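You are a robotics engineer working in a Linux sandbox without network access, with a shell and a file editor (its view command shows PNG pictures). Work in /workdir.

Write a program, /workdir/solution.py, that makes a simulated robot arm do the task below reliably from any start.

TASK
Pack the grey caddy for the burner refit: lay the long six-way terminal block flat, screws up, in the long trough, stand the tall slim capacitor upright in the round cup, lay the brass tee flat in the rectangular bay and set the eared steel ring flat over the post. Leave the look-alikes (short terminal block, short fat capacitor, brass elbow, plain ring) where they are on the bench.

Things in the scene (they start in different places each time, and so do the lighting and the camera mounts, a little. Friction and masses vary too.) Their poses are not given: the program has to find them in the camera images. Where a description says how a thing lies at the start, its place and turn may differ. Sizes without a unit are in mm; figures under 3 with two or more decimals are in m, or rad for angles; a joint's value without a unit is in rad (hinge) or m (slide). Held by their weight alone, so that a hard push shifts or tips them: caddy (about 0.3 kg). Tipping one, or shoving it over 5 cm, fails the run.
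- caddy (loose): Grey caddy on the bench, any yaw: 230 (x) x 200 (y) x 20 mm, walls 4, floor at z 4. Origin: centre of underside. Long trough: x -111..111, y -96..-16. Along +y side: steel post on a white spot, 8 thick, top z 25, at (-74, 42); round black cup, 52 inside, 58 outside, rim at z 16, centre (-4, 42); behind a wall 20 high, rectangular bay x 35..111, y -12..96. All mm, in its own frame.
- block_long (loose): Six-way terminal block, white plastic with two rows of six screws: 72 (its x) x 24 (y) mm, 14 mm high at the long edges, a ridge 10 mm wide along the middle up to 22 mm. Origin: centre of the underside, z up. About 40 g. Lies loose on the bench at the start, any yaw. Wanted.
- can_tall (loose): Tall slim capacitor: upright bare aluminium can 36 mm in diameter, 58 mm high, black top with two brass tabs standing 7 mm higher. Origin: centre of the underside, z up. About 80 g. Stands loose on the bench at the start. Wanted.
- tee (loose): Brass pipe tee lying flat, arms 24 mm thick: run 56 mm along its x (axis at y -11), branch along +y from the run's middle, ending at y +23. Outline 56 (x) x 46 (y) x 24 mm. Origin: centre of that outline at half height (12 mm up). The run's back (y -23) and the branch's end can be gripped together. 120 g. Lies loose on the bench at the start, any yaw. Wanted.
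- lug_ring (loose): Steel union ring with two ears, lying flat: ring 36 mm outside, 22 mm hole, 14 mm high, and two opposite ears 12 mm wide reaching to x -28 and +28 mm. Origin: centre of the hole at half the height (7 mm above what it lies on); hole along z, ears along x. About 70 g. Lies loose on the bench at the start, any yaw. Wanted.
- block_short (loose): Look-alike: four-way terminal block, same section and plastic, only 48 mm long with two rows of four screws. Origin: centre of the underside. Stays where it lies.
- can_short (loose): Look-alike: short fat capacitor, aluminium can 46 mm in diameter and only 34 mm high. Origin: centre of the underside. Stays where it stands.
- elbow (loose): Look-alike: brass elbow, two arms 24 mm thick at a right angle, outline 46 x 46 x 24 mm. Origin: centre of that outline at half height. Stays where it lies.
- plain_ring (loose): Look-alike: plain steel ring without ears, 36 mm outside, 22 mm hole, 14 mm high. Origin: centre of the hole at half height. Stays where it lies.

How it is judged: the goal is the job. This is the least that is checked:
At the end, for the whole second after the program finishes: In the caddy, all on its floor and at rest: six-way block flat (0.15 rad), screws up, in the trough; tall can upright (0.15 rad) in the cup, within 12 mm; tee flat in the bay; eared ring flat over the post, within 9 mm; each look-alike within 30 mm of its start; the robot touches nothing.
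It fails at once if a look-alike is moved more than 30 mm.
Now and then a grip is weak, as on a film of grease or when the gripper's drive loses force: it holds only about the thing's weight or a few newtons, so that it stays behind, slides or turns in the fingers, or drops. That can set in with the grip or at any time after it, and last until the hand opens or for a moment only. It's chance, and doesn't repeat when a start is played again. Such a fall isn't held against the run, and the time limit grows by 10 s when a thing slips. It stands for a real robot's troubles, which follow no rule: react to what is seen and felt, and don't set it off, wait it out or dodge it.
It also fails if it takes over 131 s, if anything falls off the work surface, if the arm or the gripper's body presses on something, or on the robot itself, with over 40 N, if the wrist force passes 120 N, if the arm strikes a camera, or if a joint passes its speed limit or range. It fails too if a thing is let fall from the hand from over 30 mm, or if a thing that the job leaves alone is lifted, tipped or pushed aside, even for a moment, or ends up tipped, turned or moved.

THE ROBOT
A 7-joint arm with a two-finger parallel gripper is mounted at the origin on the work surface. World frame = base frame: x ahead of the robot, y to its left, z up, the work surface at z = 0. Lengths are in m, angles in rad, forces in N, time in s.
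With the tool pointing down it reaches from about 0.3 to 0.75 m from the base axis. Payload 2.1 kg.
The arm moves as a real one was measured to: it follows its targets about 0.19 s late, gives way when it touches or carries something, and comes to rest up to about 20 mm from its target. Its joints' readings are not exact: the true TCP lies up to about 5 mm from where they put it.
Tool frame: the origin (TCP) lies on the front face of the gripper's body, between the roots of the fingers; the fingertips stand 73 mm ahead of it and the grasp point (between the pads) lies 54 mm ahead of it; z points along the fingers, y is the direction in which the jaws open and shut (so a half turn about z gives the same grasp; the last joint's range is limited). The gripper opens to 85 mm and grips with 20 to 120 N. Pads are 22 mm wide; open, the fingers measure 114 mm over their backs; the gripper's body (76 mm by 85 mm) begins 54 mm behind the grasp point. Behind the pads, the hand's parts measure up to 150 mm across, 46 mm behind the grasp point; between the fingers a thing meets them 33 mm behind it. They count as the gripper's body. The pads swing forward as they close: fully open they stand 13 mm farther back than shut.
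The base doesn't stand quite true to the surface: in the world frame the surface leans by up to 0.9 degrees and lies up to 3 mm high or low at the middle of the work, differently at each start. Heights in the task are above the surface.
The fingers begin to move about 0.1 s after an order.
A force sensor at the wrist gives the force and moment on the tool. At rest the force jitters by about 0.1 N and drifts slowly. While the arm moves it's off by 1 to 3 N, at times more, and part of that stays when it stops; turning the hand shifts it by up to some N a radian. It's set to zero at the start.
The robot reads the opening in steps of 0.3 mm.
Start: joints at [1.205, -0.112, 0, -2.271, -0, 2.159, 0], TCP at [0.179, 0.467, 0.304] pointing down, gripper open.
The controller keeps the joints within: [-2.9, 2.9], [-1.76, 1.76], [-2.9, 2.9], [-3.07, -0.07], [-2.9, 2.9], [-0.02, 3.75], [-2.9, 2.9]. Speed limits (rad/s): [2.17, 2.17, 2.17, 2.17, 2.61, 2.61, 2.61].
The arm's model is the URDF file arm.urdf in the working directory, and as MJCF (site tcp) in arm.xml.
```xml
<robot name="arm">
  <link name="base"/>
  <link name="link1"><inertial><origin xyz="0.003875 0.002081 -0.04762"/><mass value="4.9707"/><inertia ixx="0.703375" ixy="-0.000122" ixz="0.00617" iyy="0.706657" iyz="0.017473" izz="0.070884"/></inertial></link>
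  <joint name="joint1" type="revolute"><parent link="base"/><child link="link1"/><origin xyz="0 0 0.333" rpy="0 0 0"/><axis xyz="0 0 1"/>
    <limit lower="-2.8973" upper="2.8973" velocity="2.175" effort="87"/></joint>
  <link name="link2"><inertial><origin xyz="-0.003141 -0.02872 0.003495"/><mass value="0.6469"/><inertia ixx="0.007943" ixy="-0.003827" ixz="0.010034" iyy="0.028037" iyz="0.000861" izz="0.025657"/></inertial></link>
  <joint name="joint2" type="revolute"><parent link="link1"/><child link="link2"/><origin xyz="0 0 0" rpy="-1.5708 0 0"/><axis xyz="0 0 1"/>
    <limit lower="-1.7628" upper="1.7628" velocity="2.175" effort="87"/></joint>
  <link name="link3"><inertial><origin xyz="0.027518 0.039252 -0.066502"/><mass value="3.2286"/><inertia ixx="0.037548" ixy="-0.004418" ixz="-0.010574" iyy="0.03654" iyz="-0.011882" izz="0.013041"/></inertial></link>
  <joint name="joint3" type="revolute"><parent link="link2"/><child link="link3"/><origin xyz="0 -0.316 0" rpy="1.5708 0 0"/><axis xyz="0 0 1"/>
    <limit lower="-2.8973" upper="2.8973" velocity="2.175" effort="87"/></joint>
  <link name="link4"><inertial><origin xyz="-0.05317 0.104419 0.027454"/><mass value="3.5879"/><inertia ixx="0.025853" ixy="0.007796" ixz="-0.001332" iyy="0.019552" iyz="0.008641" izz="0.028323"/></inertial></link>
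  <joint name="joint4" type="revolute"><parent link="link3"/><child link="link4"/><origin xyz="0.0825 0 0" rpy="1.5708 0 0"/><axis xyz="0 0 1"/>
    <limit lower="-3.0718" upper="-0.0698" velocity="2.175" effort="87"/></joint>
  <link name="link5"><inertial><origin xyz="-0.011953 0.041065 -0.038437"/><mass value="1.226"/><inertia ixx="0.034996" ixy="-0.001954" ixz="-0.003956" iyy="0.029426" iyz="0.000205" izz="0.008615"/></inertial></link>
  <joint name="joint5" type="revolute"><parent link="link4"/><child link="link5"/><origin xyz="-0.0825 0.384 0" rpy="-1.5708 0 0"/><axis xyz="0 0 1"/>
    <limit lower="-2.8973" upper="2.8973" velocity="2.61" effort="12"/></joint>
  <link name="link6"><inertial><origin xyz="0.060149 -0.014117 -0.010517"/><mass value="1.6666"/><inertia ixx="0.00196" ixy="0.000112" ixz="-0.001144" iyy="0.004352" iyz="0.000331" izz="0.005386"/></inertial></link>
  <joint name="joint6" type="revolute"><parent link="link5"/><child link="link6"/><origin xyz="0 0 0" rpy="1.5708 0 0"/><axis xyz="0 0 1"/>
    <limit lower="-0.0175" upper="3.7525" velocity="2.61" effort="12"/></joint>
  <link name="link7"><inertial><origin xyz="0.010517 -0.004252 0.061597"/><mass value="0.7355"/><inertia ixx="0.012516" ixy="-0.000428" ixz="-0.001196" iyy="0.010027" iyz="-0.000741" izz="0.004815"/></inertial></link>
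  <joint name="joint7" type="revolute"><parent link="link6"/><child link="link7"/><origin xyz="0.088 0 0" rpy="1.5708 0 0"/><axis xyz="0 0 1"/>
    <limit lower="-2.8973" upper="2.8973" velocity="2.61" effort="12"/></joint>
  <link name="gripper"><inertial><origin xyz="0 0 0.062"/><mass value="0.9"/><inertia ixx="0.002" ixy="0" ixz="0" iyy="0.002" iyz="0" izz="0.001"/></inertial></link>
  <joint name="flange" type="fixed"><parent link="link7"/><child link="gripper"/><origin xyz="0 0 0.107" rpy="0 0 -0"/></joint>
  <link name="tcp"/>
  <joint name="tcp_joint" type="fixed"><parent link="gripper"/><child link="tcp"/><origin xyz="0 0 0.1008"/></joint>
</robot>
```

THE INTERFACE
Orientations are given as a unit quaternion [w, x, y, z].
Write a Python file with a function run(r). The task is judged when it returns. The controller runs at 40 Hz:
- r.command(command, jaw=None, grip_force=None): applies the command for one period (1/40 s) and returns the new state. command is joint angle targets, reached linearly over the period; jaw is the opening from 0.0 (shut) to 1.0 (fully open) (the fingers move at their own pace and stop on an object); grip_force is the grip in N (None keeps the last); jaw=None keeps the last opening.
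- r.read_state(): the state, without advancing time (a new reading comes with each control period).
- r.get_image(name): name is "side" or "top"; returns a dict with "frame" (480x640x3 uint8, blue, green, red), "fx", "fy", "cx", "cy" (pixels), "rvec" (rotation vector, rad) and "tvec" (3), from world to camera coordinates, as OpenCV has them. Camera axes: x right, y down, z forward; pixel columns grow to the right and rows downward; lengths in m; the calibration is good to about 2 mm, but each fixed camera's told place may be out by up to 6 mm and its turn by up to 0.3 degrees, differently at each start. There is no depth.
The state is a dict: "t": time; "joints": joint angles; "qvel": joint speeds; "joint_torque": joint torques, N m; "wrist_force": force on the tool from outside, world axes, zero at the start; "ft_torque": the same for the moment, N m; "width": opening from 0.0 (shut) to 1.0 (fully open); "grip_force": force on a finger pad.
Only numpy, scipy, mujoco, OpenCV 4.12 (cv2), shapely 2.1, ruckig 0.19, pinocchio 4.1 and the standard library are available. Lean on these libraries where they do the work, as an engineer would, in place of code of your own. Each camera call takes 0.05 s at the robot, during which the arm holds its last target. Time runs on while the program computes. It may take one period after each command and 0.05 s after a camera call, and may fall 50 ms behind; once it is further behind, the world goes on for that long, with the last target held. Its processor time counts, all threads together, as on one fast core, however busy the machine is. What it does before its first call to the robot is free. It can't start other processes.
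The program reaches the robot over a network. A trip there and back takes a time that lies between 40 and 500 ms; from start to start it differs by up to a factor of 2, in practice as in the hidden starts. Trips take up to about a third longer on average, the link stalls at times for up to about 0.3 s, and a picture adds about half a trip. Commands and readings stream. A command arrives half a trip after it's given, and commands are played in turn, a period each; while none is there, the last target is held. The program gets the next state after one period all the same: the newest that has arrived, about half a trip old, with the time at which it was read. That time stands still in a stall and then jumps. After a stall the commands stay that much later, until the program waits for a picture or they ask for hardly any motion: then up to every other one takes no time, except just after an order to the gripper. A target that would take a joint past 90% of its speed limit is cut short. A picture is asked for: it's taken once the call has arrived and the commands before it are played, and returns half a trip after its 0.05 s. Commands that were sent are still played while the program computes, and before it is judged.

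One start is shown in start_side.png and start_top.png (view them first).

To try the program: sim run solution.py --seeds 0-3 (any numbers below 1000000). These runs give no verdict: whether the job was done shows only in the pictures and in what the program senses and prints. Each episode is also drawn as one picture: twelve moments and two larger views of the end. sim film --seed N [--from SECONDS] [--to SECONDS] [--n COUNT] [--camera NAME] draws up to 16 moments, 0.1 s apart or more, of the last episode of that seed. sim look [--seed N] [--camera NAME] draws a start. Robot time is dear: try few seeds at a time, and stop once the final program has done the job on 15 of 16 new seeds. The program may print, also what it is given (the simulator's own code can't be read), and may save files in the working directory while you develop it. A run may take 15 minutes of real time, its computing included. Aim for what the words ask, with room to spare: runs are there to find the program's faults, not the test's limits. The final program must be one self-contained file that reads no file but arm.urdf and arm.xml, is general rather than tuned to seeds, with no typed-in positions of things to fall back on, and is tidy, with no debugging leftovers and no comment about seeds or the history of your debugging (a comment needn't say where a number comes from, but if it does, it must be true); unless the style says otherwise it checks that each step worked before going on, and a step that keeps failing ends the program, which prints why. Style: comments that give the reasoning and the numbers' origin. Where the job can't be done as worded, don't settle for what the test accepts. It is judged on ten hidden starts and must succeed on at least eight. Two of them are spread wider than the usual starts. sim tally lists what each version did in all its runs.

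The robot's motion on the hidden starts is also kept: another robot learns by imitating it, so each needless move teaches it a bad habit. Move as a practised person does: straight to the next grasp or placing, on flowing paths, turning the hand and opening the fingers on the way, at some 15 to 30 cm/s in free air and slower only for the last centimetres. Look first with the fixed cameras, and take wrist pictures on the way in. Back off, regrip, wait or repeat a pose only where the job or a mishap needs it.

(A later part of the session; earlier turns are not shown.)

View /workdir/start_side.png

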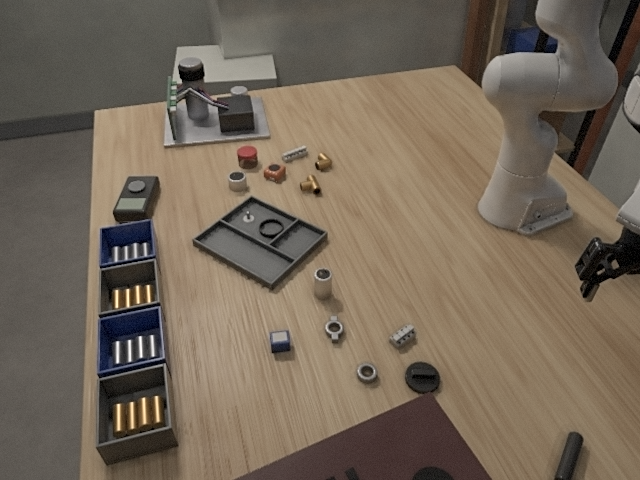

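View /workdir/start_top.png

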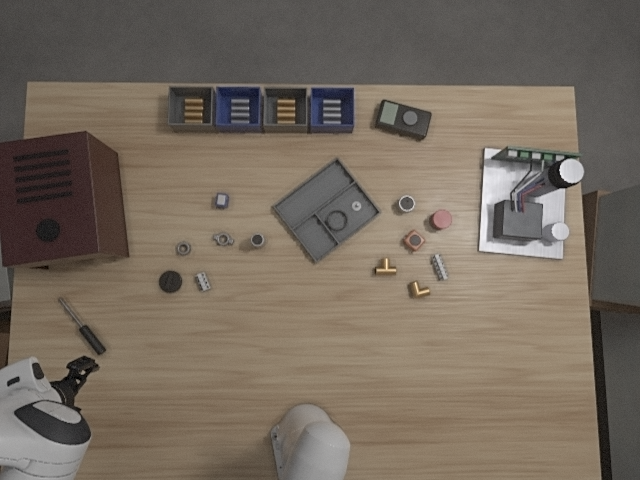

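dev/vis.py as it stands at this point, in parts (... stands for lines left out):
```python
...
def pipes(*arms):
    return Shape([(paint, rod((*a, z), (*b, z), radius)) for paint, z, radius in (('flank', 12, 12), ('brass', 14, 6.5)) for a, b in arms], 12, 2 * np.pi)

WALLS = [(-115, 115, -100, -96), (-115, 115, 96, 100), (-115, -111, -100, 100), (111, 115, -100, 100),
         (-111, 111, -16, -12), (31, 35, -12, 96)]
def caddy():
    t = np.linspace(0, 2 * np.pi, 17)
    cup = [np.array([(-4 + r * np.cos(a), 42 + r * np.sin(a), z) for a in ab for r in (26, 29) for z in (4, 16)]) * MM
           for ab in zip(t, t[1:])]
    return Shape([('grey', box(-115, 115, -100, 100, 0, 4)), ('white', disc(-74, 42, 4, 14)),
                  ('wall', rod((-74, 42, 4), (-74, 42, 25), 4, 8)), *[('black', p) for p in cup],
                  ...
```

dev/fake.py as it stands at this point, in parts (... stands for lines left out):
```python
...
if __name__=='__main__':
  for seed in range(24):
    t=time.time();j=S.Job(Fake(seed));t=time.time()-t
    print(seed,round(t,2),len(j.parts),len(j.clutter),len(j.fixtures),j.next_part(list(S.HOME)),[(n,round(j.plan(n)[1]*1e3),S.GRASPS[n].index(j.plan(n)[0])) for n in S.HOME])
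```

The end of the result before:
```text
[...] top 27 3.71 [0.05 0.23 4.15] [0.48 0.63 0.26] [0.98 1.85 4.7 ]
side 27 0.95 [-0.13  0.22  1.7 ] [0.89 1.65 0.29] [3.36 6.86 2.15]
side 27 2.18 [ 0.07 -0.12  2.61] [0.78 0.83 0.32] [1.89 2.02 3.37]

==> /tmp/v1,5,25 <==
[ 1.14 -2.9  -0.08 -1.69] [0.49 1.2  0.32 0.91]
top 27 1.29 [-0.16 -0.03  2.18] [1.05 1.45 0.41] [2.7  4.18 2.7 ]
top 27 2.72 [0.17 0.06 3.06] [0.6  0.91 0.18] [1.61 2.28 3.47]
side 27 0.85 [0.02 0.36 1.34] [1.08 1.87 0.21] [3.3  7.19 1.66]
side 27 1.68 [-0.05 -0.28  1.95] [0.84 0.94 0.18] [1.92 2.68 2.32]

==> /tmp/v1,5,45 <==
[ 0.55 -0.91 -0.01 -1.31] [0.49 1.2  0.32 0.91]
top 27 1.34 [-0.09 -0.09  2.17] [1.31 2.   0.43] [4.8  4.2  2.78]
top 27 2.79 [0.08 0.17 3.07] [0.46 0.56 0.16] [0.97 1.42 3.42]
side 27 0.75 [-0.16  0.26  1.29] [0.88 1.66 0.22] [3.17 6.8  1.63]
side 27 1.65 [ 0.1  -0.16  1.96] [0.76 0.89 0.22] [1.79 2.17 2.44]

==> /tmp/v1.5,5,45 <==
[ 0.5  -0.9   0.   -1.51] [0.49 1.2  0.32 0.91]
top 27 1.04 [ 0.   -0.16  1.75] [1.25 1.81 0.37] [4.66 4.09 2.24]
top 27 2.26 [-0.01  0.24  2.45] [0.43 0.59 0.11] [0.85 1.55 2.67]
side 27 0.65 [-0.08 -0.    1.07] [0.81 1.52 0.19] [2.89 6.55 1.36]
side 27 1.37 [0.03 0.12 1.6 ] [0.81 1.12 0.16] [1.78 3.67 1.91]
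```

```bash
cd /workdir; cat >> dev/ba.py <<'E'
if os.environ.get('L'):
  for r,J,P0,M,O in R:
    r=r+J[:,22:]@y;A=J[:,:22];w=np.ones(len(r))
    for _ in range(10):
        x=-P0@A.T@np.linalg.solve(A@P0@A.T+np.diag(1/w),r);e=r+A@x;w=np.repeat(1/(1+(e.reshape(-1,2)**2).sum(1)/3),2)
    for n in('top','side'):print(n,' '.join(f'({a[0]:4.1f},{a[1]:4.1f}|{m[4]:.1f})' for m,a in zip(M,e.reshape(-1,2)) if m[0]==n))
E
L=1 V=1,5,35 python dev/ba.py 0 1 2 3 4 5
```

```text
[ 1.14 -2.76 -0.07 -1.55] [0.49 1.2  0.32 0.91]
['block', 'tee', 'can'] [-2.53 -2.73 -0.24 -1.48  1.26 -1.33] joints [ 1.75  5.33  1.86 -1.44  1.93 -1.03  0.  ]
['block', 'tee', 'can'] [-0.06  0.24 -2.63  0.33  0.83 -0.45] joints [2.25 5.08 0.38 1.62 3.19 2.97 0.  ]
['block', 'tee', 'can'] [-0.95 -0.69 -0.04 -0.36  0.75 -1.08] joints [ 1.48 -0.85  1.56 -3.28 -1.13 -1.9   0.  ]
['block', 'tee', 'can'] [ 1.22 -0.21  2.81  0.17 -0.56  0.48] joints [-0.34 -0.08  2.65 -0.65  1.09 -1.48  0.  ]
['block', 'tee', 'can'] [-0.06  0.12 -0.92 -0.04 -0.61 -0.46] joints [ 0.98  2.78  0.72 -2.23  0.67 -0.43  0.  ]
['block', 'tee', 'can'] [-0.19  1.13  1.1   0.35  1.12  0.67] joints [-0.62  3.78  3.09 -2.23  0.38  0.28  0.  ]
top 27 1.28 [-0.15 -0.02  2.18] [1.08 1.44 0.43] [2.83 3.81 2.76]
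top 27 2.77 [0.16 0.06 3.09] [0.56 0.87 0.17] [1.47 2.43 3.46]
side 27 0.79 [-0.06  0.29  1.33] [0.99 1.73 0.22] [3.17 7.03 1.69]
side 27 1.7 [ 0.02 -0.22  1.97] [0.79 0.9  0.2 ] [1.78 2.43 2.4 ]
top (-1.0,-0.6|1.3) (-1.1,-0.8|1.3) ( 1.9, 2.6|2.6) (-1.8, 3.0|2.8) ( 0.9, 2.1|3.0) ( 0.1,-0.4|1.6) ( 0.0,-0.3|2.3) ( 0.1,-1.7|3.1) (-0.0, 3.0|2.6)
side (-1.3,-0.7|1.8) ( 1.2,-1.1|1.2) ( 0.5, 0.2|1.3) ( 1.4, 0.0|1.6) (-0.5, 0.3|1.7) ( 1.7, 0.7|1.3) (-0.4,-0.6|1.7) (-0.7, 0.8|1.6) (-0.9, 0.5|1.7)
top ( 0.3,-0.3|1.6) (-1.8,-1.3|1.9) ( 0.5, 1.1|3.0) (-0.2,-0.8|2.3) (-0.3,-0.6|3.1) ( 2.2,-1.4|2.1) ( 0.2, 0.9|3.4) (-1.1, 0.5|2.7) ( 0.3, 0.3|3.2)
side (-1.7,-1.0|2.0) ( 0.6,-0.2|1.9) ( 1.4,-0.7|1.4) (-0.1,-0.1|1.8) (-1.0, 5.7|1.6) ( 0.1,-0.9|1.7) ( 3.7, 8.5|1.3) ( 0.7, 1.2|2.1) (-0.7, 2.0|1.6)
top ( 0.5,-1.1|2.6) (-0.5,-0.2|2.5) ( 0.3, 0.3|3.2) (-1.7, 1.1|2.4) (-0.5, 0.2|3.1) ( 0.6,-0.2|3.0) (-0.1,-0.1|3.2) ( 0.1, 0.6|2.7) ( 0.2, 0.0|3.2)
side ( 1.4,-0.5|2.0) ( 1.3,-0.1|2.0) (-0.5,-0.2|1.5) ( 0.2, 0.5|1.7) ( 0.4,-0.1|1.4) (-0.3,-0.2|2.2) (-0.3, 0.1|1.4) (-0.9,-0.9|1.3) (-0.8, 0.2|1.1)
top ( 1.1,-0.3|3.0) ( 0.1,-0.1|3.1) (-0.1, 0.2|2.6) ( 2.4, 5.8|1.7) (-1.0,-1.6|2.1) ( 0.8, 0.4|3.1) (-0.3,-0.0|3.0) (-1.7, 0.9|2.8) (-0.2, 0.1|2.8)
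side ( 0.8,-0.4|2.3) ( 1.0,-0.1|2.2) (-1.1, 0.1|1.2) ( 0.0,-1.3|1.4) (-0.6,-0.9|0.9) (-1.1, 3.0|1.9) ( 0.4, 0.7|1.2) (-0.3, 1.7|2.1) (-1.2, 0.4|0.8)
top (-0.4,-1.0|2.6) (-0.1, 1.7|2.9) ( 0.4,-0.0|3.2) (-0.2, 0.0|3.2) (-0.4,-0.3|3.5) ( 0.0,-0.1|3.0) ( 0.0,-0.4|2.8) ( 0.5, 0.2|3.1) ( 0.2,-0.0|3.0)
side (-0.6,-0.1|2.0) (-0.0,-0.1|2.1) ( 0.1,-0.0|1.4) ( 0.5,-0.0|2.1) ( 0.1,-0.2|1.4) ( 1.6, 0.1|2.1) (-0.4,-0.2|1.7) ( 0.4, 0.1|1.7) (-0.2,-0.2|1.0)
top (-0.4,-0.7|1.9) (-0.6, 0.5|2.4) ( 0.7, 1.2|2.9) (-3.0,-1.7|1.5) (-0.1, 0.1|2.4) ( 3.0, 0.5|2.2) ( 0.1, 2.8|2.2) ( 0.2,-0.7|3.4) (-0.1,-1.2|2.1)
side ( 0.0, 0.4|2.4) ( 0.3,-0.7|1.9) ( 0.4,-0.2|1.8) ( 0.2,-0.1|1.2) (-0.1,-0.1|2.0) (-1.2, 2.7|1.2) ( 0.1,-0.6|1.2) (-0.4, 0.9|2.1) (-0.2,-0.3|1.5)
```

```bash
cd /workdir; python - <<'E'
s=open('solution.py').read()
def rep(a,b):
    global s
    assert s.count(a)==1,a
    s=s.replace(a,b)
def cut(a,b,new):
    global s
    i=s.index(a);j=s.index(b,i) if b else len(s)
    s=s[:i]+new+s[j:]
# outline matcher
rep("SG,LO,SPAN=1,5,45\n","\n")
rep("""    if below is not None:
        first_row = max(0, int(camera.project(link.act(below))[1] - corner[1]))
    edge = blur(inside, SG) - inside
    if below is not None:
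""","""    edge = blur(inside, 1) - inside
    if below is not None:
        first_row = max(0, int(camera.project(link.act(below))[1] - corner[1]))
""")
rep("(patch - own - LO) / SPAN","(patch - own - 5) / 45")
rep("     # clean matches score about 2","")
rep("+ (u - reach, v - reach) + between","+ (u - reach, v - reach) + between, best")
rep("Returns the pixel of `point` (in the link's frame), or None without a clear match. If `below`\n    is given,","Returns the pixel of `point` (in the link's frame) and the match's score, or None. If `below`\n    is given,")
cut("    def saw_hand","    def felt",'''    def saw_hand(self, name, frame, q, opening):
        """Clean matches score 3 (cap) or 2 (gripper); dark things behind lower the score and the trust."""
        if name == 'top':
            link, shape, point, below, noise = wrist_frame, CAP, CAP_CENTRE, None, .22 * 3 ** 2
        else:   # the white wrist overhangs the gripper's upper part
            link, shape, point, below, noise = tool_frame, hand_shape(opening), PAD_ROOT, CRANKS, .5 * 2 ** 2
        match = find_dark_outline(frame, self.camera(name), shape, link(q + self.errors[self.JOINTS]), point, below)
        return match is not None and self.update(
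            lambda e: self.camera(name, e).project(link(q + e[self.JOINTS]).act(point)) - match[0],
            noise / match[1] ** 2)

    def saw_moved(self, taken, put):
        """A part keeps its place along the pads while carried. Both are (joints, sighting)."""
        def residual(errors):
            before, after = (self.tool(q, errors).actInv(self.place(seen, errors)) for q, seen in (taken, put))
            return np.array([after[0] - before[0], after[1]])     # and the jaws centre it
        return self.update(residual, 1.2 * MM)

''')
rep("TIP = np.array","CRANKS = np.array([0, 0, -45 * MM])     # where that part begins\nTIP = np.array")
rep("    def tip_error","""    def place(self, sighting, errors=None):
        return self.camera('top', errors).on_plane(sighting.pixel, self.plane(errors), sighting.height)

    def tip_error""")
rep("""    def saw_twice(self, top_pixel, side_pixel, height):
        return self.update(lambda e: self.camera('side', e).project(
            self.camera('top', e).on_plane(top_pixel, self.plane(e), height)) - side_pixel, .5)""",
"""    def saw_twice(self, sighting, side_pixel):
        return self.update(lambda e: self.camera('side', e).project(self.place(sighting, e)) - side_pixel, .5)""")
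rep("self.update(residual, .8 * MM)","self.update(residual, 1.2 * MM)")
# paints that take on the background
rep("""    'mirror': ((-.25, .24, 0), (.3, .1, .02)),      # upright bare metal shows the wood around it
    'hole': ((-.45, .32, 0), (.3, .07, .02)),""","""    'mirror': ((-.25, 0, 0), (.3, .1, .02)),
    'hole': ((-.45, 0, 0), (.3, .07, .02)),""")
rep("""(.3, .05, .02)),
}
""","""(.3, .05, .02)),
}
SHOWS_GROUND = {'mirror': .75, 'hole': 1.}      # share of the ground's warmth that is added to theirs
""")
cut("def paint_prior","def find_dark",'''def paint_prior(shape, cover, ground):
    """Expected colours on a ground, their spreads, and how firmly a fit is held to them; units of NOISE."""
    mean, spread = (np.array([PAINT[p][i] for p in shape.paints], np.float32).T / NOISE[:, None] for i in (0, 1))
    share = np.array([(1, SHOWS_GROUND.get(paint, 0), 0) for paint in shape.paints], np.float32).T
    return mean + ground[..., None] * share, spread, .3 * (cover[0].sum(0) + 5) / spread ** 2


''')
rep("""paint_prior(shape, cover)
        mean[0] += np.median(back[0])
""","""paint_prior(shape, cover, np.median(back, 1))
""")
rep("back = (self.back[v, u] * (0, 1, 1) / NOISE).T","ground = self.back[v, u] / NOISE")
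rep("""paint_prior(shape, cover[0])
            prior = mean[:, None] - back[..., None]""","""paint_prior(shape, cover[0], ground)
            prior = (mean - ground[..., None]).transpose(1, 0, 2)""")
rep("""    def project(self, points, pose):
        world = points @ rot_z(pose[2]).T + (pose[0], pose[1], 0)
""","""    def project(self, points, pose):
        world = points @ rot_z(pose[2]).T + (pose[0], pose[1], pose[3])
""")
rep("# pose: x, y, yaw. cost: about the log of the unexplained share","# pose: x, y, yaw, height over the bench. cost: see View.fit")
rep('''"""Refine a pose by Gauss-Newton, solving for the paints' colours at each step."""''','''"""Refine a pose by Gauss-Newton, solving for the paints' colours at each step.

        The cost is the log of the share of the difference from the background that is left
        unexplained, plus a charge for unlikely colours: -1 to -3 when right, around 0 for nothing.
        """''')
rep("np.eye(2, 3) * MM","np.eye(2, 4) * MM");rep("draw(pose + (0, 0, twist))","draw(pose + (0, 0, twist, 0))")
rep("pose += (*move[:2] @ per_pixel","pose[:3] += (*move[:2] @ per_pixel")
rep("(*below, 0))","(*below, 0, 0))");rep("(*below, yaw))","(*below, yaw, 0))");rep("yaws[gains[:, i].argmax()]))","yaws[gains[:, i].argmax()], 0))")
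rep("np.arctan2(y, x) + flip), 0)","np.arctan2(y, x) + flip, 0), 0)")
rep("            # Right labels cost -1 to -3; from 0 on, no label is as good.\n","")
cut("    def find_clutter","# ------------------------------------------------------------",'''    def find_clutter(self, free):
        """Whatever else is not wood: its pixels, plans of the small things, points under the large ones."""
        change = np.abs(blur((self.feat - self.back)[..., 1:], 1))
        mask = ((change[..., 0] > .12) | (change[..., 1] > .05)) & free
        plans = []
        for contour in cv2.findContours(mask.astype(np.uint8), cv2.RETR_EXTERNAL, cv2.CHAIN_APPROX_SIMPLE)[0]:
            if 60 < cv2.contourArea(contour) < 1500:    # the outline may be at any height up to 40 mm
                plans.append(MultiPoint(np.vstack([self.camera.on_plane(contour[:, 0], self.plane, height)[:, :2]
                                                   for height in (0, 40 * MM)])).convex_hull)
        dark = self.feat[..., 0] < np.median(self.back[::8, ::8, 0]) - .55      # brown may pass for wood
        large = cv2.morphologyEx((mask | dark & free).astype(np.uint8), cv2.MORPH_OPEN, np.ones((27, 27)))
        v, u = np.nonzero(large[::3, ::3])
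        return mask, plans, self.camera.on_plane(3 * np.column_stack([u, v]), self.plane)[:, :2]

    def expect_caddy(self, pose, empty, empty_pose):
        """Paste the empty caddy from an earlier view into the background, in the present light."""
        corners = box(-115, 115, -100, 100, 10, 10)[[0, 2, 4]]
        shift = cv2.getAffineTransform(*(np.float32(self.project(corners, p)) for p in (empty_pose, pose)))
        caddy = cv2.warpAffine(empty.feat, shift, self.seen.shape[::-1], borderMode=cv2.BORDER_REPLICATE)
        inside = grown(self.silhouette(CADDY, pose), 11)
        light = self.feat - caddy
        usual = np.abs(light[..., 0] - np.median(light[inside, 0])) < .25
        light = spread_over(quarter(light), quarter(usual * self.seen) > .95)
        self.back[inside] = (caddy + cv2.resize(light, self.seen.shape[::-1]))[inside]

    def find_stray(self, shapes, height_at):
        """The best (fit, shape) for one part that may be anywhere in reach, or None."""
        change = blur((((self.feat - self.back) / NOISE) ** 2).sum(2) * self.seen, 3)
        v, u = 2 * np.array(np.nonzero(change[16:-16:2, 16:-16:2] > 1.5)) + 16
        near = in_reach(self.camera.on_plane(np.column_stack([u, v]), self.plane)) & (self.seen[v, u] > 0)
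        v, u = v[near], u[near]
        tile = v // 14 * 100 + u // 14
        spots = sorted((np.array([v[tile == t], u[tile == t]]) for t in np.unique(tile)),
                       key=lambda spot: -change[spot[0], spot[1]].sum())[:40]
        fits = [(self.fit(shape, (*pose[:3], height_at(pose))), shape)
                for shape, rough in zip(shapes, self.search(shapes, spots) if spots else [])
                for _, pose in sorted(rough, reverse=True)[:6]]
        return min(fits, key=lambda found: found[0].cost, default=None)


''')
rep("""            x, y, _ = self.camera.on_plane(centres[i], self.plane)
            if least < area < most and x > .15 and .25 < np.hypot(x, y) < .85 and abs(y) < .56:""","""            if least < area < most and in_reach(self.camera.on_plane(centres[i], self.plane)):""")
rep("Fit = namedtuple",'''def in_reach(points):
    """The bench ahead of the robot, a little beyond the 0.3 to 0.75 m that the task gives."""
    x, y = points[..., 0], points[..., 1]
    return (x > .15) & (np.abs(np.hypot(x, y) - .54) < .28) & (np.abs(y) < .56)


Fit = namedtuple''')
rep("""def caddy_shape():
    walls = [(-115, 115, -100, -96), (-115, 115, 96, 100), (-115, -111, -100, 100), (111, 115, -100, 100),
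             (-111, 111, -16, -12), (31, 35, -12, 96)]
""","""WALLS = [(-115, 115, -100, -96), (-115, 115, 96, 100), (-115, -111, -100, 100), (111, 115, -100, 100),
         (-111, 111, -16, -12), (31, 35, -12, 96)]


def caddy_shape():
""")
s=s.replace("for wall in walls","for wall in WALLS")
rep("""    def footprint(self, pose):
        return MultiPoint(turned(self.points[:, :2].T, pose[2]).T + pose[:2]).convex_hull
""","")
rep("self.height = self.points[:, 2].max()\n\n","self.height = self.points[:, 2].max()\n")
rep("# ---------------------------------------------------------------- drawings",'''def ground_plan(points, pose):
    """The convex outline on the bench of points given in a frame at (x, y, yaw)."""
    return MultiPoint(turned(points[:, :2].T, pose[2]).T + pose[:2]).convex_hull


# ---------------------------------------------------------------- drawings''')
rep("LineString, MultiPoint, Point, Polygon, affinity","LineString, MultiPoint, Point")
rep("from collections import deque","from collections import Counter, deque")
rep("end_speed=0., duration=None","end_speed=0.");rep("    request.minimum_duration = duration\n","")
# arm
rep("SPEED, ACCELERATION, TURN_RATE = .28, .7, 1.5","SPEED, CLIMB, ACCELERATION, TURN_RATE = .27, .17, .7, 1.5")
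rep("up = profile(top - start[2], self.SPEED,","up = profile(top - start[2], self.CLIMB,");rep("down = profile(top - goal[2], self.SPEED,","down = profile(top - goal[2], self.CLIMB,")
rep("        self.load = 0.          # and its weight\n","        self.load = 0.          # and its weight\n        self.slipped = False    # whether the grip has weakened or shifted since it was taken\n")
cut("    def brake","# ------------------------------------------------------------",'''    def brake(self):
        """Come to rest from the present speed within 0.3 s."""
        speed = tip_jacobian(self.q) @ self.rate
        for share in np.linspace(1, 0, 12):
            self.step(self.pose + share * DT * np.array([*speed[:3] * (1, 1, speed[2] > 0), speed[5], 0]))

    def watch_grip(self):
        """Note a weak grip, and stop as soon as the fingers close on nothing."""
        self.slipped |= self.state['grip_force'] < self.GRIP / 2 or abs(self.opening - self.holding) > 3 * MM
        if self.opening < 3 * MM:
            self.holding, self.load = None, 0.
            self.brake()
            raise Mishap('it slipped out of the fingers')

    def follow(self, poses, clear, jaw=None, touched=None):
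        """Play poses, setting the fingers to `jaw` once above `clear`. True if a touch ended it early."""
        self.steering = True
        for pose in poses:
            if jaw is not None and min(pose[2], self.actual()[2]) > clear - 5 * MM:
                self.jaw = jaw
            sinking = pose[2] < min(self.pose[2], clear)
            self.step(pose)
            if self.holding:
                self.watch_grip()
            if sinking and (touched or self.bumped)():
                self.rest_here()
                return True
        return False

    def bumped(self):
        """The force reading wanders by up to 3 N on the move, so a touch is a quick rise of more."""
        return self.forces[-1] > min(np.median(self.forces) + 4, 12)

    def rest_here(self):
        """Give up the rest of a descent and leave the hand at the height it has reached."""
        self.pose[2] = self.actual()[2]
        self.q, self.rate = joints_for(self.pose, self.q), np.zeros(7)
        self.past.extend([self.q] * len(self.past))
        self.steering = False

    def creep(self, start, lowest):
        return start - np.outer(np.arange(1, (start[2] - lowest) / (self.CREEP * DT) + 1), (0, 0, self.CREEP * DT, 0, 0))

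    def go_down_to(self, goal, clear, jaw=None, feel=False):
        """Travel to `goal`; with `feel`, creep from 5 mm above it to 12 mm below. True on a touch."""
        lowest = goal[2] - 12 * MM * feel
        path = self.arc(goal + (0, 0, 5 * MM * feel, 0, 0), clear, self.CREEP * feel)
        touched = self.follow(np.vstack([path, self.creep(path[-1], lowest)]), clear, jaw)
        if touched and self.pose[2] > goal[2] + 5 * MM:
            # Too early: it may have been a jolt in the reading, so go on gently until the force stays.
            free = np.median(self.forces)
            onward = self.creep(self.pose, lowest)
            onward[:, [0, 1, 3, 4]] += np.outer(np.minimum(np.arange(1, len(onward) + 1) / 12, 1),
                                                (goal - self.pose)[[0, 1, 3, 4]])
            touched = self.follow(onward, np.inf, touched=lambda: min(list(self.forces)[-4:]) > min(free, 3) + 5)
        if feel and not touched:
            self.rest_here()
        return touched


''')
cut("Sighting = namedtuple","# Where the hand takes",'''# A place is kept as a pixel of the top picture and the height seen there, so that it gains from
# every later correction of the calibration.
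Sighting = namedtuple('Sighting', 'shape pixel height yaw')
''')
cut("FLOOR = 4 * MM",None,'''COMPARTMENT = {'block': box(-111, 111, -96, -16, 0, 0), 'tee': box(35, 111, -12, 96, 0, 0)}
FITTINGS = [*(box(*wall, 0, 20) for wall in WALLS), disc(-4, 42, 16, 29), disc(-74, 42, 25, 4)]
FLOOR = 4 * MM
FINGER = 14.5 * MM          # thickness: (114 - 85) / 2
CLUTTER_HEIGHT = 50 * MM    # the odds and ends on the bench look lower than the 58 mm can
SEEN = -.35                 # the highest cost of a fit that still counts as the part being there
TRIES = 5


class Job:
    def __init__(self, robot):
        self.arm = Arm(robot)
        shots = {name: self.arm.picture(name) for name in ('top', 'side')}
        self.calibration = Calibration(shots)
        top, side = (self.view(name, shot) for name, shot in shots.items())
        caddy = top.find_caddy().pose
        free = ~grown(top.silhouette(CADDY, caddy), 7) & (top.seen > 0)
        poses = top.find_parts(free)
        if missing := [name for name in HOME if name not in poses]:
            raise Failure(f'not found on the bench: {", ".join(missing)}')
        for name, pose in poses.items():
            free &= ~grown(top.silhouette(SHAPES[name], pose), 7)
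        self.clutter_pixels, self.clutter, self.fixtures = top.find_clutter(free)
        self.caddy = self.sighting(top, CADDY, caddy)
        self.parts = {name: self.sighting(top, SHAPES[name], pose) for name, pose in poses.items()}
        self.first_caddy, self.first_parts = self.caddy, dict(self.parts)
        self.first_views = {'top': top, 'side': side}
        self.match_cameras(top, caddy, side)
        self.hand_seen = False
        self.packed = set()
        self.unchecked = {}     # put down but not yet seen in place: name -> what the calibration needs
        self.doubtful = set()   # to be found again before anything else is done

    # ---- looking

    def view(self, name, shot):
        camera = self.calibration.camera(name)
        hidden = arm_mask(np.array(self.arm.state['joints']), camera)
        return View(shot['frame'], camera, self.calibration.plane(), hidden)

    def later_view(self, name, shot):
        """A view that knows the empty caddy; one from above also follows the caddy if it was nudged."""
        view = self.view(name, shot)
        if name == 'top' and self.visible(view, self.caddy) > .7:
            fit = view.fit(CADDY, self.pose_of(self.caddy))
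            if fit.cost < -1.5 and np.abs((fit.pose - self.pose_of(self.caddy)) * (1, 1, .1, 0)).max() > 2 * MM:
                self.caddy = self.sighting(view, CADDY, fit.pose)
        view.expect_caddy(self.pose_of(self.caddy), self.first_views[name], self.pose_of(self.first_caddy))
        return view

    def visible(self, view, sighting):
        area = view.silhouette(sighting.shape, self.pose_of(sighting))
        return view.seen[area].sum() / max(area.sum(), 1)

    @staticmethod
    def sighting(top, shape, pose):
        return Sighting(shape, top.project(np.array([0, 0, shape.mark]), pose), shape.mark + pose[3], pose[2])

    def pose_of(self, sighting):
        return np.array([*self.calibration.place(sighting)[:2], sighting.yaw, sighting.height - sighting.shape.mark])

    def match_cameras(self, top, caddy, side):
        """Find in the side picture what the top one shows; the caddy first, as it is hard to mistake."""
        fit = side.fit(CADDY, caddy, 8, 12)
        for end in np.array([(-80 * MM, 0, CADDY.mark), (80 * MM, 0, CADDY.mark)]):
            self.calibration.saw_twice(self.caddy._replace(pixel=top.project(end, caddy)), side.project(end, fit.pose))
        for part in self.parts.values():
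            side.camera, side.plane = self.calibration.camera('side'), self.calibration.plane()
            fit = side.fit(part.shape, self.pose_of(part))
            if fit.cost < -.7:      # else something stands in front of it
                self.calibration.saw_twice(part, side.project(np.array([0, 0, part.shape.mark]), fit.pose))

    def look_at_hand(self, *names):
        """Pictures with the arm at rest; returns the last. Only the first is sure of the fingers' opening."""
        opening = self.arm.opening
        for name in names:
            shot = self.arm.picture(name)
            self.hand_seen |= self.calibration.saw_hand(name, shot['frame'], np.array(self.arm.state['joints']), opening)
        return shot

    def at_home(self, name, shape, pose):
        caddy = self.pose_of(self.caddy)
        if shape is not SHAPES[name]:
            return False
        if name in COMPARTMENT:
            return ground_plan(COMPARTMENT[name], caddy).buffer(2 * MM).contains(ground_plan(shape.points, pose))
        return np.linalg.norm(pose[:2] - self.home(name)) < 9 * MM     # the play is 7 or 8 mm

    def check_packed(self, camera, shot):
        """Look for the parts put down lately where they should be, as far as they are in view."""
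        if not self.unchecked:
            return
        view = self.later_view(camera, shot)
        for name in list(self.unchecked):
            part = self.parts[name]
            if self.visible(view, part) < .95 or camera == 'side' and name != 'can':    # the can may hide the others
                continue
            carry, fit = self.unchecked.pop(name), view.fit(part.shape, self.pose_of(part))
            print('   check', camera, name, round(fit.cost, 2), ((fit.pose - self.pose_of(part)) * 1e3).round(1))
            if fit.cost > SEEN or not self.at_home(name, part.shape, fit.pose):
                self.doubtful.add(name)
            elif carry and camera == 'top' and fit.cost < -1:
                self.calibration.saw_moved(carry[0], (carry[1], self.sighting(view, part.shape, fit.pose)))

    def stand_aside(self, area):
        """Make the shortest withdrawal that shows the top camera the whole of an area of the bench."""
        arm, camera = self.arm, self.calibration.camera('top')
        rim = np.array(area.exterior.segmentize(.02).coords)
        u, v = np.clip(camera.project(np.column_stack([rim, 0 * rim[:, 0]])), 0, (639, 479)).astype(int).T
        wrist = arm.pose[3] - np.arctan2(arm.pose[1], arm.pose[0])
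        spots = [np.array([*turned((reach, 0), bearing), .13, bearing + wrist, 0])
                 for reach in (.33, .41, .49) for bearing in np.arange(-1.35, 1.4, .15)]
        for spot in sorted(spots, key=lambda spot: np.linalg.norm(spot[:2] - arm.pose[:2])):
            if not arm_mask(joints_for(spot, arm.q), camera)[v, u].any():
                break
        arm.follow(arm.arc(spot, self.clear_height(spot)), -np.inf)
        arm.settle(5 * MM)

    def find_again(self, name):
        """Find a part wherever it has got to, looking near its last known place first."""
        last = Point(self.pose_of(self.parts[name])[:2])
        for radius in (.1, .25):
            self.stand_aside(last.buffer(radius))
            view = self.later_view('top', self.arm.picture('top'))
            view.seen[grown(self.clutter_pixels, 5)] = 0
            for other, part in self.parts.items():
                if other != name:
                    view.seen[grown(view.silhouette(part.shape, self.pose_of(part)), 7)] = 0
            caddy = ground_plan(CADDY.points, self.pose_of(self.caddy))
            found = view.find_stray([SHAPES[name]], lambda pose: FLOOR * caddy.contains(Point(pose[:2])))
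            print('   stray', found and found[0])
            if found and found[0].cost < SEEN:
                fit, shape = found
                self.parts[name] = self.sighting(view, shape, fit.pose)
                self.packed.discard(name)
                if self.at_home(name, shape, fit.pose):
                    self.packed.add(name)
                return
        raise Failure(f'the {name} is nowhere to be seen lying so that it can be taken')

    # ---- planning

    def home(self, name):
        caddy = self.pose_of(self.caddy)
        return caddy[:2] + turned(HOME[name], caddy[2])

    def obstacles(self, but):
        """(ground plan, height) of everything loose except the named part."""
        things = [(plan, CLUTTER_HEIGHT) for plan in self.clutter]
        for name, part in self.parts.items():
            if name != but:
                pose = self.pose_of(part)
                tabs = 7 * MM * ('can' in name)
                things.append((ground_plan(part.shape.points, pose), pose[3] + part.shape.height + tabs))
        caddy = self.pose_of(self.caddy)
        return things + [(ground_plan(fitting, caddy), fitting[:, 2].max()) for fitting in FITTINGS]

    def clear_height(self, goal, but=None):
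        """Height, by the joint readings, that passes 15 mm over everything near the way to `goal`."""
        way = LineString([self.arm.pose[:2], goal[:2]])
        tallest = max((height for plan, height in self.obstacles(but) if plan.distance(way) < 60 * MM), default=0)
        return self.for_arm(goal[:2], tallest + 15 * MM, goal[3])[2]

    def for_arm(self, xy, height, yaw, tilt=0.):
        """The pose by the joint readings that puts the fingertips `height` above the bench at `xy`."""
        pose = np.array([xy[0], xy[1], self.calibration.bench_height(xy) + height, yaw, tilt])
        pose[:3] -= self.calibration.tip_error(joints_for(pose, self.arm.q))
        return pose

    def hand_place(self):
        """Where the fingertips truly are: xy, height above the bench, yaw."""
        tip = self.calibration.tool(np.array(self.arm.state['joints'])).act(TIP)
        return tip[:2], tip[2] - self.calibration.bench_height(tip), self.arm.actual()[3]

    @staticmethod
    def wrist_yaws(xy, yaw):
        """The yaws half a turn apart that leave the last joint 0.3 rad from its stops."""
        bearing = np.arctan2(xy[1], xy[0])
        return [a for a in yaw + np.pi * np.arange(-6, 7) if abs(bearing - a) < 2.6]

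    def room(self, obstacles, xy, yaw, grasp):
        """The least gap from the hand, shut on a part, to anything beside it."""
        def both_sides(half_x, reach):
            near = grasp.width / MM / 2
            left, right = (ground_plan(box(-half_x, half_x, s * near, s * (near + reach), 0, 0), (*xy, yaw))
                           for s in (1, -1))
            return left.union(right)

        fingers, knuckles = both_sides(11, FINGER / MM), both_sides(14, 33)     # the latter from 50 mm up
        gaps = [(knuckles if height > grasp.height + 50 * MM else fingers).distance(plan)
                for plan, height in obstacles if height > grasp.height]
        # Fixtures may be as tall as the whole hand, and as the nose that juts from the wrist above it.
        nearby = turned((self.fixtures[np.abs(self.fixtures - xy).max(1) < .2] - xy).T, -yaw).T
        to_hand = np.hypot(*np.maximum(np.abs(nearby) - (38 * MM, 70 * MM), 0).T)
        to_nose = np.hypot(*(nearby - (45 * MM, -45 * MM)).T) - 35 * MM
        return min(*gaps, to_hand.min(initial=1), to_nose.min(initial=1))

    def plan(self, name):
        """The grasp with room around it and the least turning: (grasp, room, yaw to take, yaw to put)."""
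        pose, obstacles = self.pose_of(self.parts[name]), self.obstacles(name)
        home, options = self.home(name), []
        for grasp in GRASPS[name]:
            xy = pose[:2] + turned(grasp.offset, pose[2])
            for take in self.wrist_yaws(xy, pose[2] + grasp.yaw):
                room = self.room(obstacles, xy, take, grasp)
                # Shutting along the caddy's y leaves the fingers most room in every compartment.
                for put in self.wrist_yaws(home, take if name == 'can' else self.caddy.yaw):
                    crowding = max(0, 14 * MM - room) / (3 * MM) + 10 * (room < 4 * MM)
                    cost = abs(take - self.arm.pose[3]) + abs(put - take) + grasp.handicap + crowding
                    options.append((cost, grasp, room, take, put))
        return min(options, key=lambda option: option[0])[1:]

    def next_part(self):
        """The name and plan of the part to go next.

        One that is hemmed in waits for its neighbours to go, and the very first is fetched from
        the side where the hand starts.
        """
        def far(name):
            return not self.hand_seen and np.linalg.norm(self.pose_of(self.parts[name])[:2] - self.arm.pose[:2]) > .6

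        plans = []
        for name in sorted((name for name in HOME if name not in self.packed), key=lambda n: (n == 'can', far(n))):
            plans.append((name, self.plan(name)))
            if plans[-1][1][1] > 8 * MM:
                break
        return max(plans, key=lambda plan: plan[1][1])

    # ---- handling

    def look_from_above(self, goal, jaw):
        """Until the cameras have seen the hand it may be 15 mm off: too much to go down on a part."""
        arm = self.arm
        above = goal.copy()
        above[2] = clear = self.clear_height(goal) + 20 * MM
        way = np.linspace(arm.pose[:2], goal[:2], 30)
        if np.linalg.norm(self.fixtures[::4, None] - way, axis=2).min(initial=1) < .1:
            clear = max(clear, arm.pose[2])     # stay high while passing a fixture
        arm.follow(arm.arc(above, clear - 20 * MM), -np.inf, jaw)
        arm.settle(4 * MM)
        self.look_at_hand('side', 'top')

    def take(self, name, grasp, room, yaw):
        """Grip a part. Returns where its middle is from the hand (tool x, across) and the tips' height on it."""
        arm, part = self.arm, self.parts[name]
        jaw = min(grasp.width + 2 * np.clip(room / 2, 5 * MM, 11 * MM), FULL_OPENING)

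        def goal():
            pose = self.pose_of(part)
            return self.for_arm(pose[:2] + turned(grasp.offset, pose[2]),
                                pose[3] + grasp.height - setback(grasp.width), yaw)

        if not self.hand_seen:
            self.look_from_above(goal(), jaw)
        base = self.pose_of(part)[3]
        if arm.go_down_to(goal(), self.clear_height(goal()), jaw):
            height = self.hand_place()[1] + setback(jaw) - base
            if height < 5 * MM:     # the ground is higher than thought; the pads need room to swing forward
                self.calibration.felt(np.array(arm.state['joints']), base - setback(jaw))
                arm.pose[2] += LOW + setback(jaw) - setback(grasp.width)
            elif height > part.shape.height + 5 * MM or part is self.first_parts[name]:
                # A fallen part may lean on something, and is worth a try wherever the fingers reach it.
                raise Mishap(f'a finger met something {height / MM:.0f} mm above the ground')
        arm.settle()
        print('   at grasp', ((arm.actual() - arm.pose) * 1e3).round(1), 'room', round(room * 1e3), grasp.yaw)

        arm.jaw, arm.steering = 0, False
        arm.step(arm.pose)
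        self.check_packed('top', self.look_at_hand('side', 'top'))
        arm.step(arm.pose)
        if not self.firm_grip():
            print(f'{arm.state["t"]:5.1f} s: {name}: the grip is weak, taking a new one')
            self.open_hand(jaw)
            arm.jaw = 0
            self.firm_grip()
        if not -6 * MM < arm.opening - grasp.width < 4 * MM:    # the pads give by up to 3 mm
            width = arm.opening
            self.open_hand(max(jaw, width + 10 * MM))
            raise Mishap(f'the fingers shut on {width / MM:.0f} mm')
        arm.holding, arm.load, arm.slipped = arm.opening, WEIGHT[name], False
        xy, height, yaw = self.hand_place()
        along = turned(self.pose_of(part)[:2] - xy, -yaw)[0]
        across = -turned(grasp.offset, part.yaw - yaw)[1]       # the jaws centre what they grip
        print('   gripped', round(arm.opening * 1e3, 1), round(arm.state['grip_force']), (turned(self.pose_of(part)[:2] - xy, -yaw) * 1e3).round(1), round(height * 1e3, 1))
        return np.array([along, across]), height - base

    def firm_grip(self):
        arm = self.arm
        return arm.hold(lambda: arm.state['grip_force'] > arm.GRIP * .7 or arm.opening < 3 * MM, .8)

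    def open_hand(self, jaw, meanwhile=None):
        arm = self.arm
        arm.jaw, arm.holding, arm.load = min(jaw, FULL_OPENING), None, 0.
        arm.step(arm.pose)
        if meanwhile:
            meanwhile()
        if not arm.hold(lambda: arm.opening > arm.jaw - 2 * MM, 2):
            raise Failure('the fingers do not open')

    def set_down(self, name, xy, yaw, middle, height, ground):
        """Carry the part to `xy` and lower it until it touches; returns how much too high that was."""
        arm = self.arm
        goal = self.for_arm(xy - turned(middle, yaw), ground + height, yaw)
        try:
            arm.go_down_to(goal, self.clear_height(goal, name) + height, feel=True)
        except Mishap:
            # Where it fell is the first place to look. The fingers take some 0.5 s to shut and be read.
            self.assume(name, tool_frame(arm.past[-1]).act(TIP)[:2], 0, 0)
            raise
        print('   at place', ((arm.actual() - goal) * 1e3).round(1))
        return arm.actual()[2] - goal[2]

    def assume(self, name, xy, yaw, ground):
        """Record where a part is taken to be without having seen it there."""
        shape = SHAPES[name]
        mark = np.append(xy, self.calibration.bench_height(xy) + ground + shape.mark)
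        self.parts[name] = Sighting(shape, self.calibration.camera('top').project(mark), ground + shape.mark, yaw)

    def pack(self, name, grasp, room, take, put):
        arm, part = self.arm, self.parts[name]
        middle, height = self.take(name, grasp, room, take)
        taken, release = (np.array(arm.state['joints']), part), grasp.width + 10 * MM
        high = self.set_down(name, self.home(name), put, middle, height, FLOOR)
        if name == 'ring' and high > 13 * MM:
            # It cannot slide that far in the fingers, so it stands on the post. Let go there, it
            # would fall against a wall; back on the bench it can be taken anew.
            back = self.pose_of(self.first_parts[name])[:2]
            yaw = min(self.wrist_yaws(back, take), key=lambda a: abs(a - put))
            self.set_down(name, back, yaw, middle, height, 0)
            self.open_hand(release)
            self.assume(name, back, 0, 0)
            raise Mishap('it would not go over the post')
        seated = abs(high) < 5 * MM and not arm.slipped
        if seated:
            self.calibration.felt(np.array(arm.state['joints']), FLOOR + height)
        self.open_hand(release, lambda: self.look_at_hand('top'))
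        self.assume(name, self.home(name), part.yaw + put - take, FLOOR)
        if not seated:
            raise Mishap(f'it shifted in the fingers or touched down {high / MM:.0f} mm off the floor')
        self.packed.add(name)
        self.unchecked[name] = not middle[1] and (taken, np.array(arm.state['joints']))
        print(f'{arm.state["t"]:5.1f} s: {name} put in its place')

    def withdraw(self):
        """Lift the hand clear, which also shows the side camera the can."""
        arm = self.arm
        goal = arm.pose.copy()
        goal[2] = max(goal[2], self.clear_height(goal) + 50 * MM)
        arm.follow(arm.arc(goal, -np.inf), -np.inf)
        arm.settle(5 * MM)
        self.check_packed('side', arm.picture('side'))

    def run(self):
        tries = Counter()
        while len(self.packed) < len(HOME):
            name, plan = self.next_part()
            tries[name] += 1
            if tries[name] > TRIES:
                raise Failure(f'the {name} is still not in its place after {TRIES} tries')
            try:
                self.pack(name, *plan)
            except Mishap as mishap:
                print(f'{self.arm.state["t"]:5.1f} s: {name}: {mishap}')
                self.doubtful.add(name)
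            if len(self.packed) == len(HOME):
                self.withdraw()
            while self.doubtful:
                name = self.doubtful.pop()
                self.find_again(name)
                print(f'{self.arm.state["t"]:5.1f} s: {name} found', 'in' if name in self.packed else 'out of', 'its place')
        print(f'{self.arm.state["t"]:5.1f} s: all four parts are packed')


def run(r):
    try:
        Job(r).run()
    except Failure as failure:
        print(f'stopped: {failure}')
''')
open('solution.py','w').write(s)
E
export OPENBLAS_NUM_THREADS=1; sed -i 's/j.next_part(list(S.HOME))/j.next_part()[0]/' dev/fake.py; python dev/fake.py | cut -c1-150; dev/go.sh 7,12,15
```

```text
0 1.04 8 8 11677 block [('block', 37, 0), ('tee', 65, 0), ('ring', 43, 0), ('can', 33, 5)]
1 0.89 8 8 12249 block [('block', 23, 0), ('tee', 45, 0), ('ring', 15, 2), ('can', 53, 5)]
2 1.03 8 9 12366 ring [('block', 28, 0), ('tee', 52, 0), ('ring', 33, 0), ('can', 20, 5)]
3 0.91 8 8 11470 block [('block', 35, 0), ('tee', 42, 0), ('ring', 24, 0), ('can', 54, 5)]
4 1.04 8 6 12212 block [('block', 42, 0), ('tee', 56, 0), ('ring', 104, 0), ('can', 126, 5)]
5 1.01 8 8 11853 block [('block', 31, 0), ('tee', 14, 0), ('ring', 58, 0), ('can', 52, 5)]
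6 1.06 8 6 11779 ring [('block', 62, 0), ('tee', 89, 0), ('ring', 49, 0), ('can', 27, 5)]
7 1.08 8 6 11811 tee [('block', 37, 0), ('tee', 36, 0), ('ring', 1, 3), ('can', 20, 5)]
8 0.94 8 8 11904 block [('block', 54, 0), ('tee', 28, 0), ('ring', 47, 2), ('can', 32, 5)]
9 1.55 8 8 12251 tee [('block', 42, 0), ('tee', 45, 0), ('ring', 32, 0), ('can', 67, 5)]
10 0.91 8 6 11807 block [('block', 40, 0), ('tee', 65, 0), ('ring', 16, 1), ('can', 29, 5)]
11 0.99 8 7 12097 tee [('block', 26, 0), ('tee', 15, 0), ('ring', 74, 0), ('can', 19, 5)]
12 0.92 8 10 11844 ring [('block', 34, 0), ('tee', 10, 0), ('ring', 15, 0), ('can', 18, 5)]
13 0.84 8 10 11835 tee [('block', 28, 0), ('tee', 47, 0), ('ring', 44, 0), ('can', 105, 5)]
14 0.91 8 8 11556 tee [('block', 81, 0), ('tee', 36, 0), ('ring', 44, 0), ('can', 142, 5)]
15 0.8 8 10 11703 tee [('block', 62, 0), ('tee', 11, 1), ('ring', 23, 0), ('can', 25, 5)]
16 0.78 8 6 12201 block [('block', 55, 0), ('tee', 21, 0), ('ring', 18, 0), ('can', 69, 5)]
17 1.04 8 5 11439 block [('block', 57, 0), ('tee', 55, 0), ('ring', 50, 0), ('can', 38, 5)]
18 1.02 8 7 11323 block [('block', 45, 0), ('tee', 24, 0), ('ring', 21, 0), ('can', 120, 5)]
19 0.99 8 10 12384 tee [('block', 89, 0), ('tee', 27, 0), ('ring', 41, 0), ('can', 16, 5)]
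20 0.85 8 6 11850 block [('block', 18, 1), ('tee', 47, 0), ('ring', 26, 0), ('can', 17, 5)]
21 0.93 8 10 11581 block [('block', 34, 0), ('tee', 37, 0), ('ring', 52, 0), ('can', 82, 5)]
22 1.15 8 10 11382 block [('block', 28, 0), ('tee', 82, 0), ('ring', 24, 0), ('can', 15, 5)]
23 0.99 8 10 11831 block [('block', 45, 0), ('tee', 41, 0), ('ring', 30, 3), ('can', 36, 5)]
seed 7: ran (32.24 s, 0.27 s of it while the program computed)
  peaks (forces smoothed over 0.04 s; joint_speed as a share of its limit): {'wrist_N': 8.05, 'joint_speed': 0.43}
  printed:
       at grasp [-0.9  0.5 -0.6  2.  -0.4] room 36 0
       gripped 44.6 42 [0.6 2.7] -1.0
       at place [-1.1  1.8 -1.8  0.6 -0.7]
      8.7 s: tee put in its place
       at grasp [ 0.3  0.1  0.3 -0.1 -0.8] room 37 0
       check top tee -2.83 [ 4.5  2.2 -0.9  0. ]
       gripped 22.6 42 [-4.5  1.8] 4.3
       at place [-0.9 -0.2  0.1  2.   0.8]
     15.1 s: block put in its place
       at grasp [-0.6 -0.1  0.7 -3.5 -2.5] room 24 1.3089969389957472
       check top block -0.66 [ 1.   1.1 -1.3  0. ]
       gripped 35.1 40 [-0.6  0.9] 21.7
       at place [-1.2  0.2 -1.1  0.6  2.9]
     21.2 s: can put in its place
       at grasp [-1.   0.   0.   1.6 -0.9] room 3 1.5707963267948966
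       check top can -1.09 [0.3 1.  0.  0. ]
       gripped 54.3 43 [-0.5  1.4] -1.5
       at place [ 0.4 -1.   1.3  0.7 -1.5]
     29.4 s: ring put in its place
     30.9 s: all four parts are packed
    id 181304 [0.9, 0.2, 0.2, -1.1, 0.0, 0.2, 0.2, 0.1, -0.1, -0.3, 0.1, 0.7, 0.6, 0.5, 1.3, 0.8, 0.4, 1.4, -0.2, 0.2, 0.4, -0.0]
seed 12: ran (29.54 s, 0.45 s of it while the program computed)
  peaks (forces smoothed over 0.04 s; joint_speed as a share of its limit): {'wrist_N': 9.35, 'joint_speed': 0.72}
  printed:
       at grasp [ 0.4 -0.2 -0.6 -2.5  0.4] room 15 0
       gripped 33.2 41 [-2.3 -1. ] 2.2
       at place [-0.2 -0.7  0.4  4.6  0.6]
      6.8 s: ring put in its place
       at grasp [-0.3 -0.2 -0.5 -4.6 -1.8] room 34 0
       check top ring -1.45 [ 0.9  0.7 18.4  0. ]
       gripped 22.6 39 [-1.2  1.1] 3.5
       at place [ 0.3  1.3 -3.8  1.6 -2.3]
     13.9 s: block put in its place
       at grasp [-0.7 -0.6  1.1 -0.4  1.4] room 24 1.5707963267948966
       check top block -1.39 [ 4.4 -0.6 -9.6  0. ]
       gripped 54.9 44 [-9.5  1.1] 0.7
       at place [-0.8 -0.2 -2.4  0.3 -0.2]
     20.9 s: tee put in its place
       at grasp [-0.4  0.5  0.3  1.1 -1.1] room 16 1.0471975511965976
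       check top tee -3.33 [  0.6   0.7 -30.1   0. ]
       gripped 35.1 40 [-1.3  1.1] 21.5
       at place [ 0.  -0.1 -0.4 -2.1  2.7]
     26.9 s: can put in its place
     28.2 s: all four parts are packed
    id 260026 [0.3, -0.2, 0.8, 0.9, -0.5, -1.4, -0.0, -0.7, -0.1, -0.7, 0.4, 1.1, -1.0, 0.7, -0.5, 0.3, 0.5, 1.1, -0.4, 0.5, -0.2, -0.0]
seed 15: ran (37.36 s, 0.49 s of it while the program computed)
  peaks (forces smoothed over 0.04 s; joint_speed as a share of its limit): {'wrist_N': 12.14, 'joint_speed': 0.54}
  printed:
       at grasp [-0.2 -0.6  0.2  1.3 -2.2] room 11 1.5707963267948966
       gripped 54.9 46 [ 8.8 -4.2] -0.4
       at place [ 0.7 -0.9 -2.8 -3.8  2.6]
      9.6 s: tee: it shifted in the fingers or touched down -3 mm off the floor
       stray Fit(pose=array([ 4.04870052e-01, -5.02092672e-02,  4.96549915e+00,  4.00000000e-03]), cost=np.float32(-3.3781602))
     11.4 s: tee found in its place
       at grasp [-0.8 -0.   0.5 -1.5  0.7] room 62 0
       gripped 22.6 41 [1.1 1. ] 4.9
       at place [ 2.8  0.4  6.2  4.6 -9. ]
     16.7 s: block: it shifted in the fingers or touched down 6 mm off the floor
       stray Fit(pose=array([0.44638666, 0.06384445, 0.27112033, 0.004     ]), cost=np.float32(-0.9233047))
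     18.2 s: block found in its place
       at grasp [-0.  -0.3  0.9 -0.5 -1. ] room 60 0
       gripped 33.4 40 [-1.2 -0. ] 3.3
       at place [-1.1  0.6 -3.4 -1.8  2.2]
     24.0 s: ring put in its place
       at grasp [ 0.7 -0.4  1.2 -0.2 -0.3] room 21 0.2617993877991494
       check top ring -0.79 [ 2.2 -0.   3.   0. ]
       gripped 35.1 40 [-0.6 -0.8] 20.7
     28.1 s: can: it slipped out of the fingers
       stray Fit(pose=array([ 0.55332745, -0.20560349,  0.        ,  0.        ]), cost=np.float32(-1.9621905))
     29.5 s: can found out of its place
       at grasp [-0.8 -0.4  1.  -2.4  1.7] room 25 0.5235987755982988
       gripped 34.8 40 [-0.8 -0.7] 21.4
       at place [ 1.2  0.1 -1.   2.8 -1.8]
     34.5 s: can put in its place
     36.0 s: all four parts are packed
    id 95682 [-0.9, 0.3, 0.0, 1.4, 0.8, 0.2, 0.7, -0.5, 0.4, 0.3, 0.2, -0.7, -1.9, -0.5, 1.2, 0.4, -0.4, 0.5, -0.2, 0.6, -0.7, 0.0]
seed 7 drawn, picture: /workdir/pics/film_34_7.png
seed 12 drawn, picture: /workdir/pics/film_34_12.png
seed 15 drawn, picture: /workdir/pics/film_34_15.png
3 run
```

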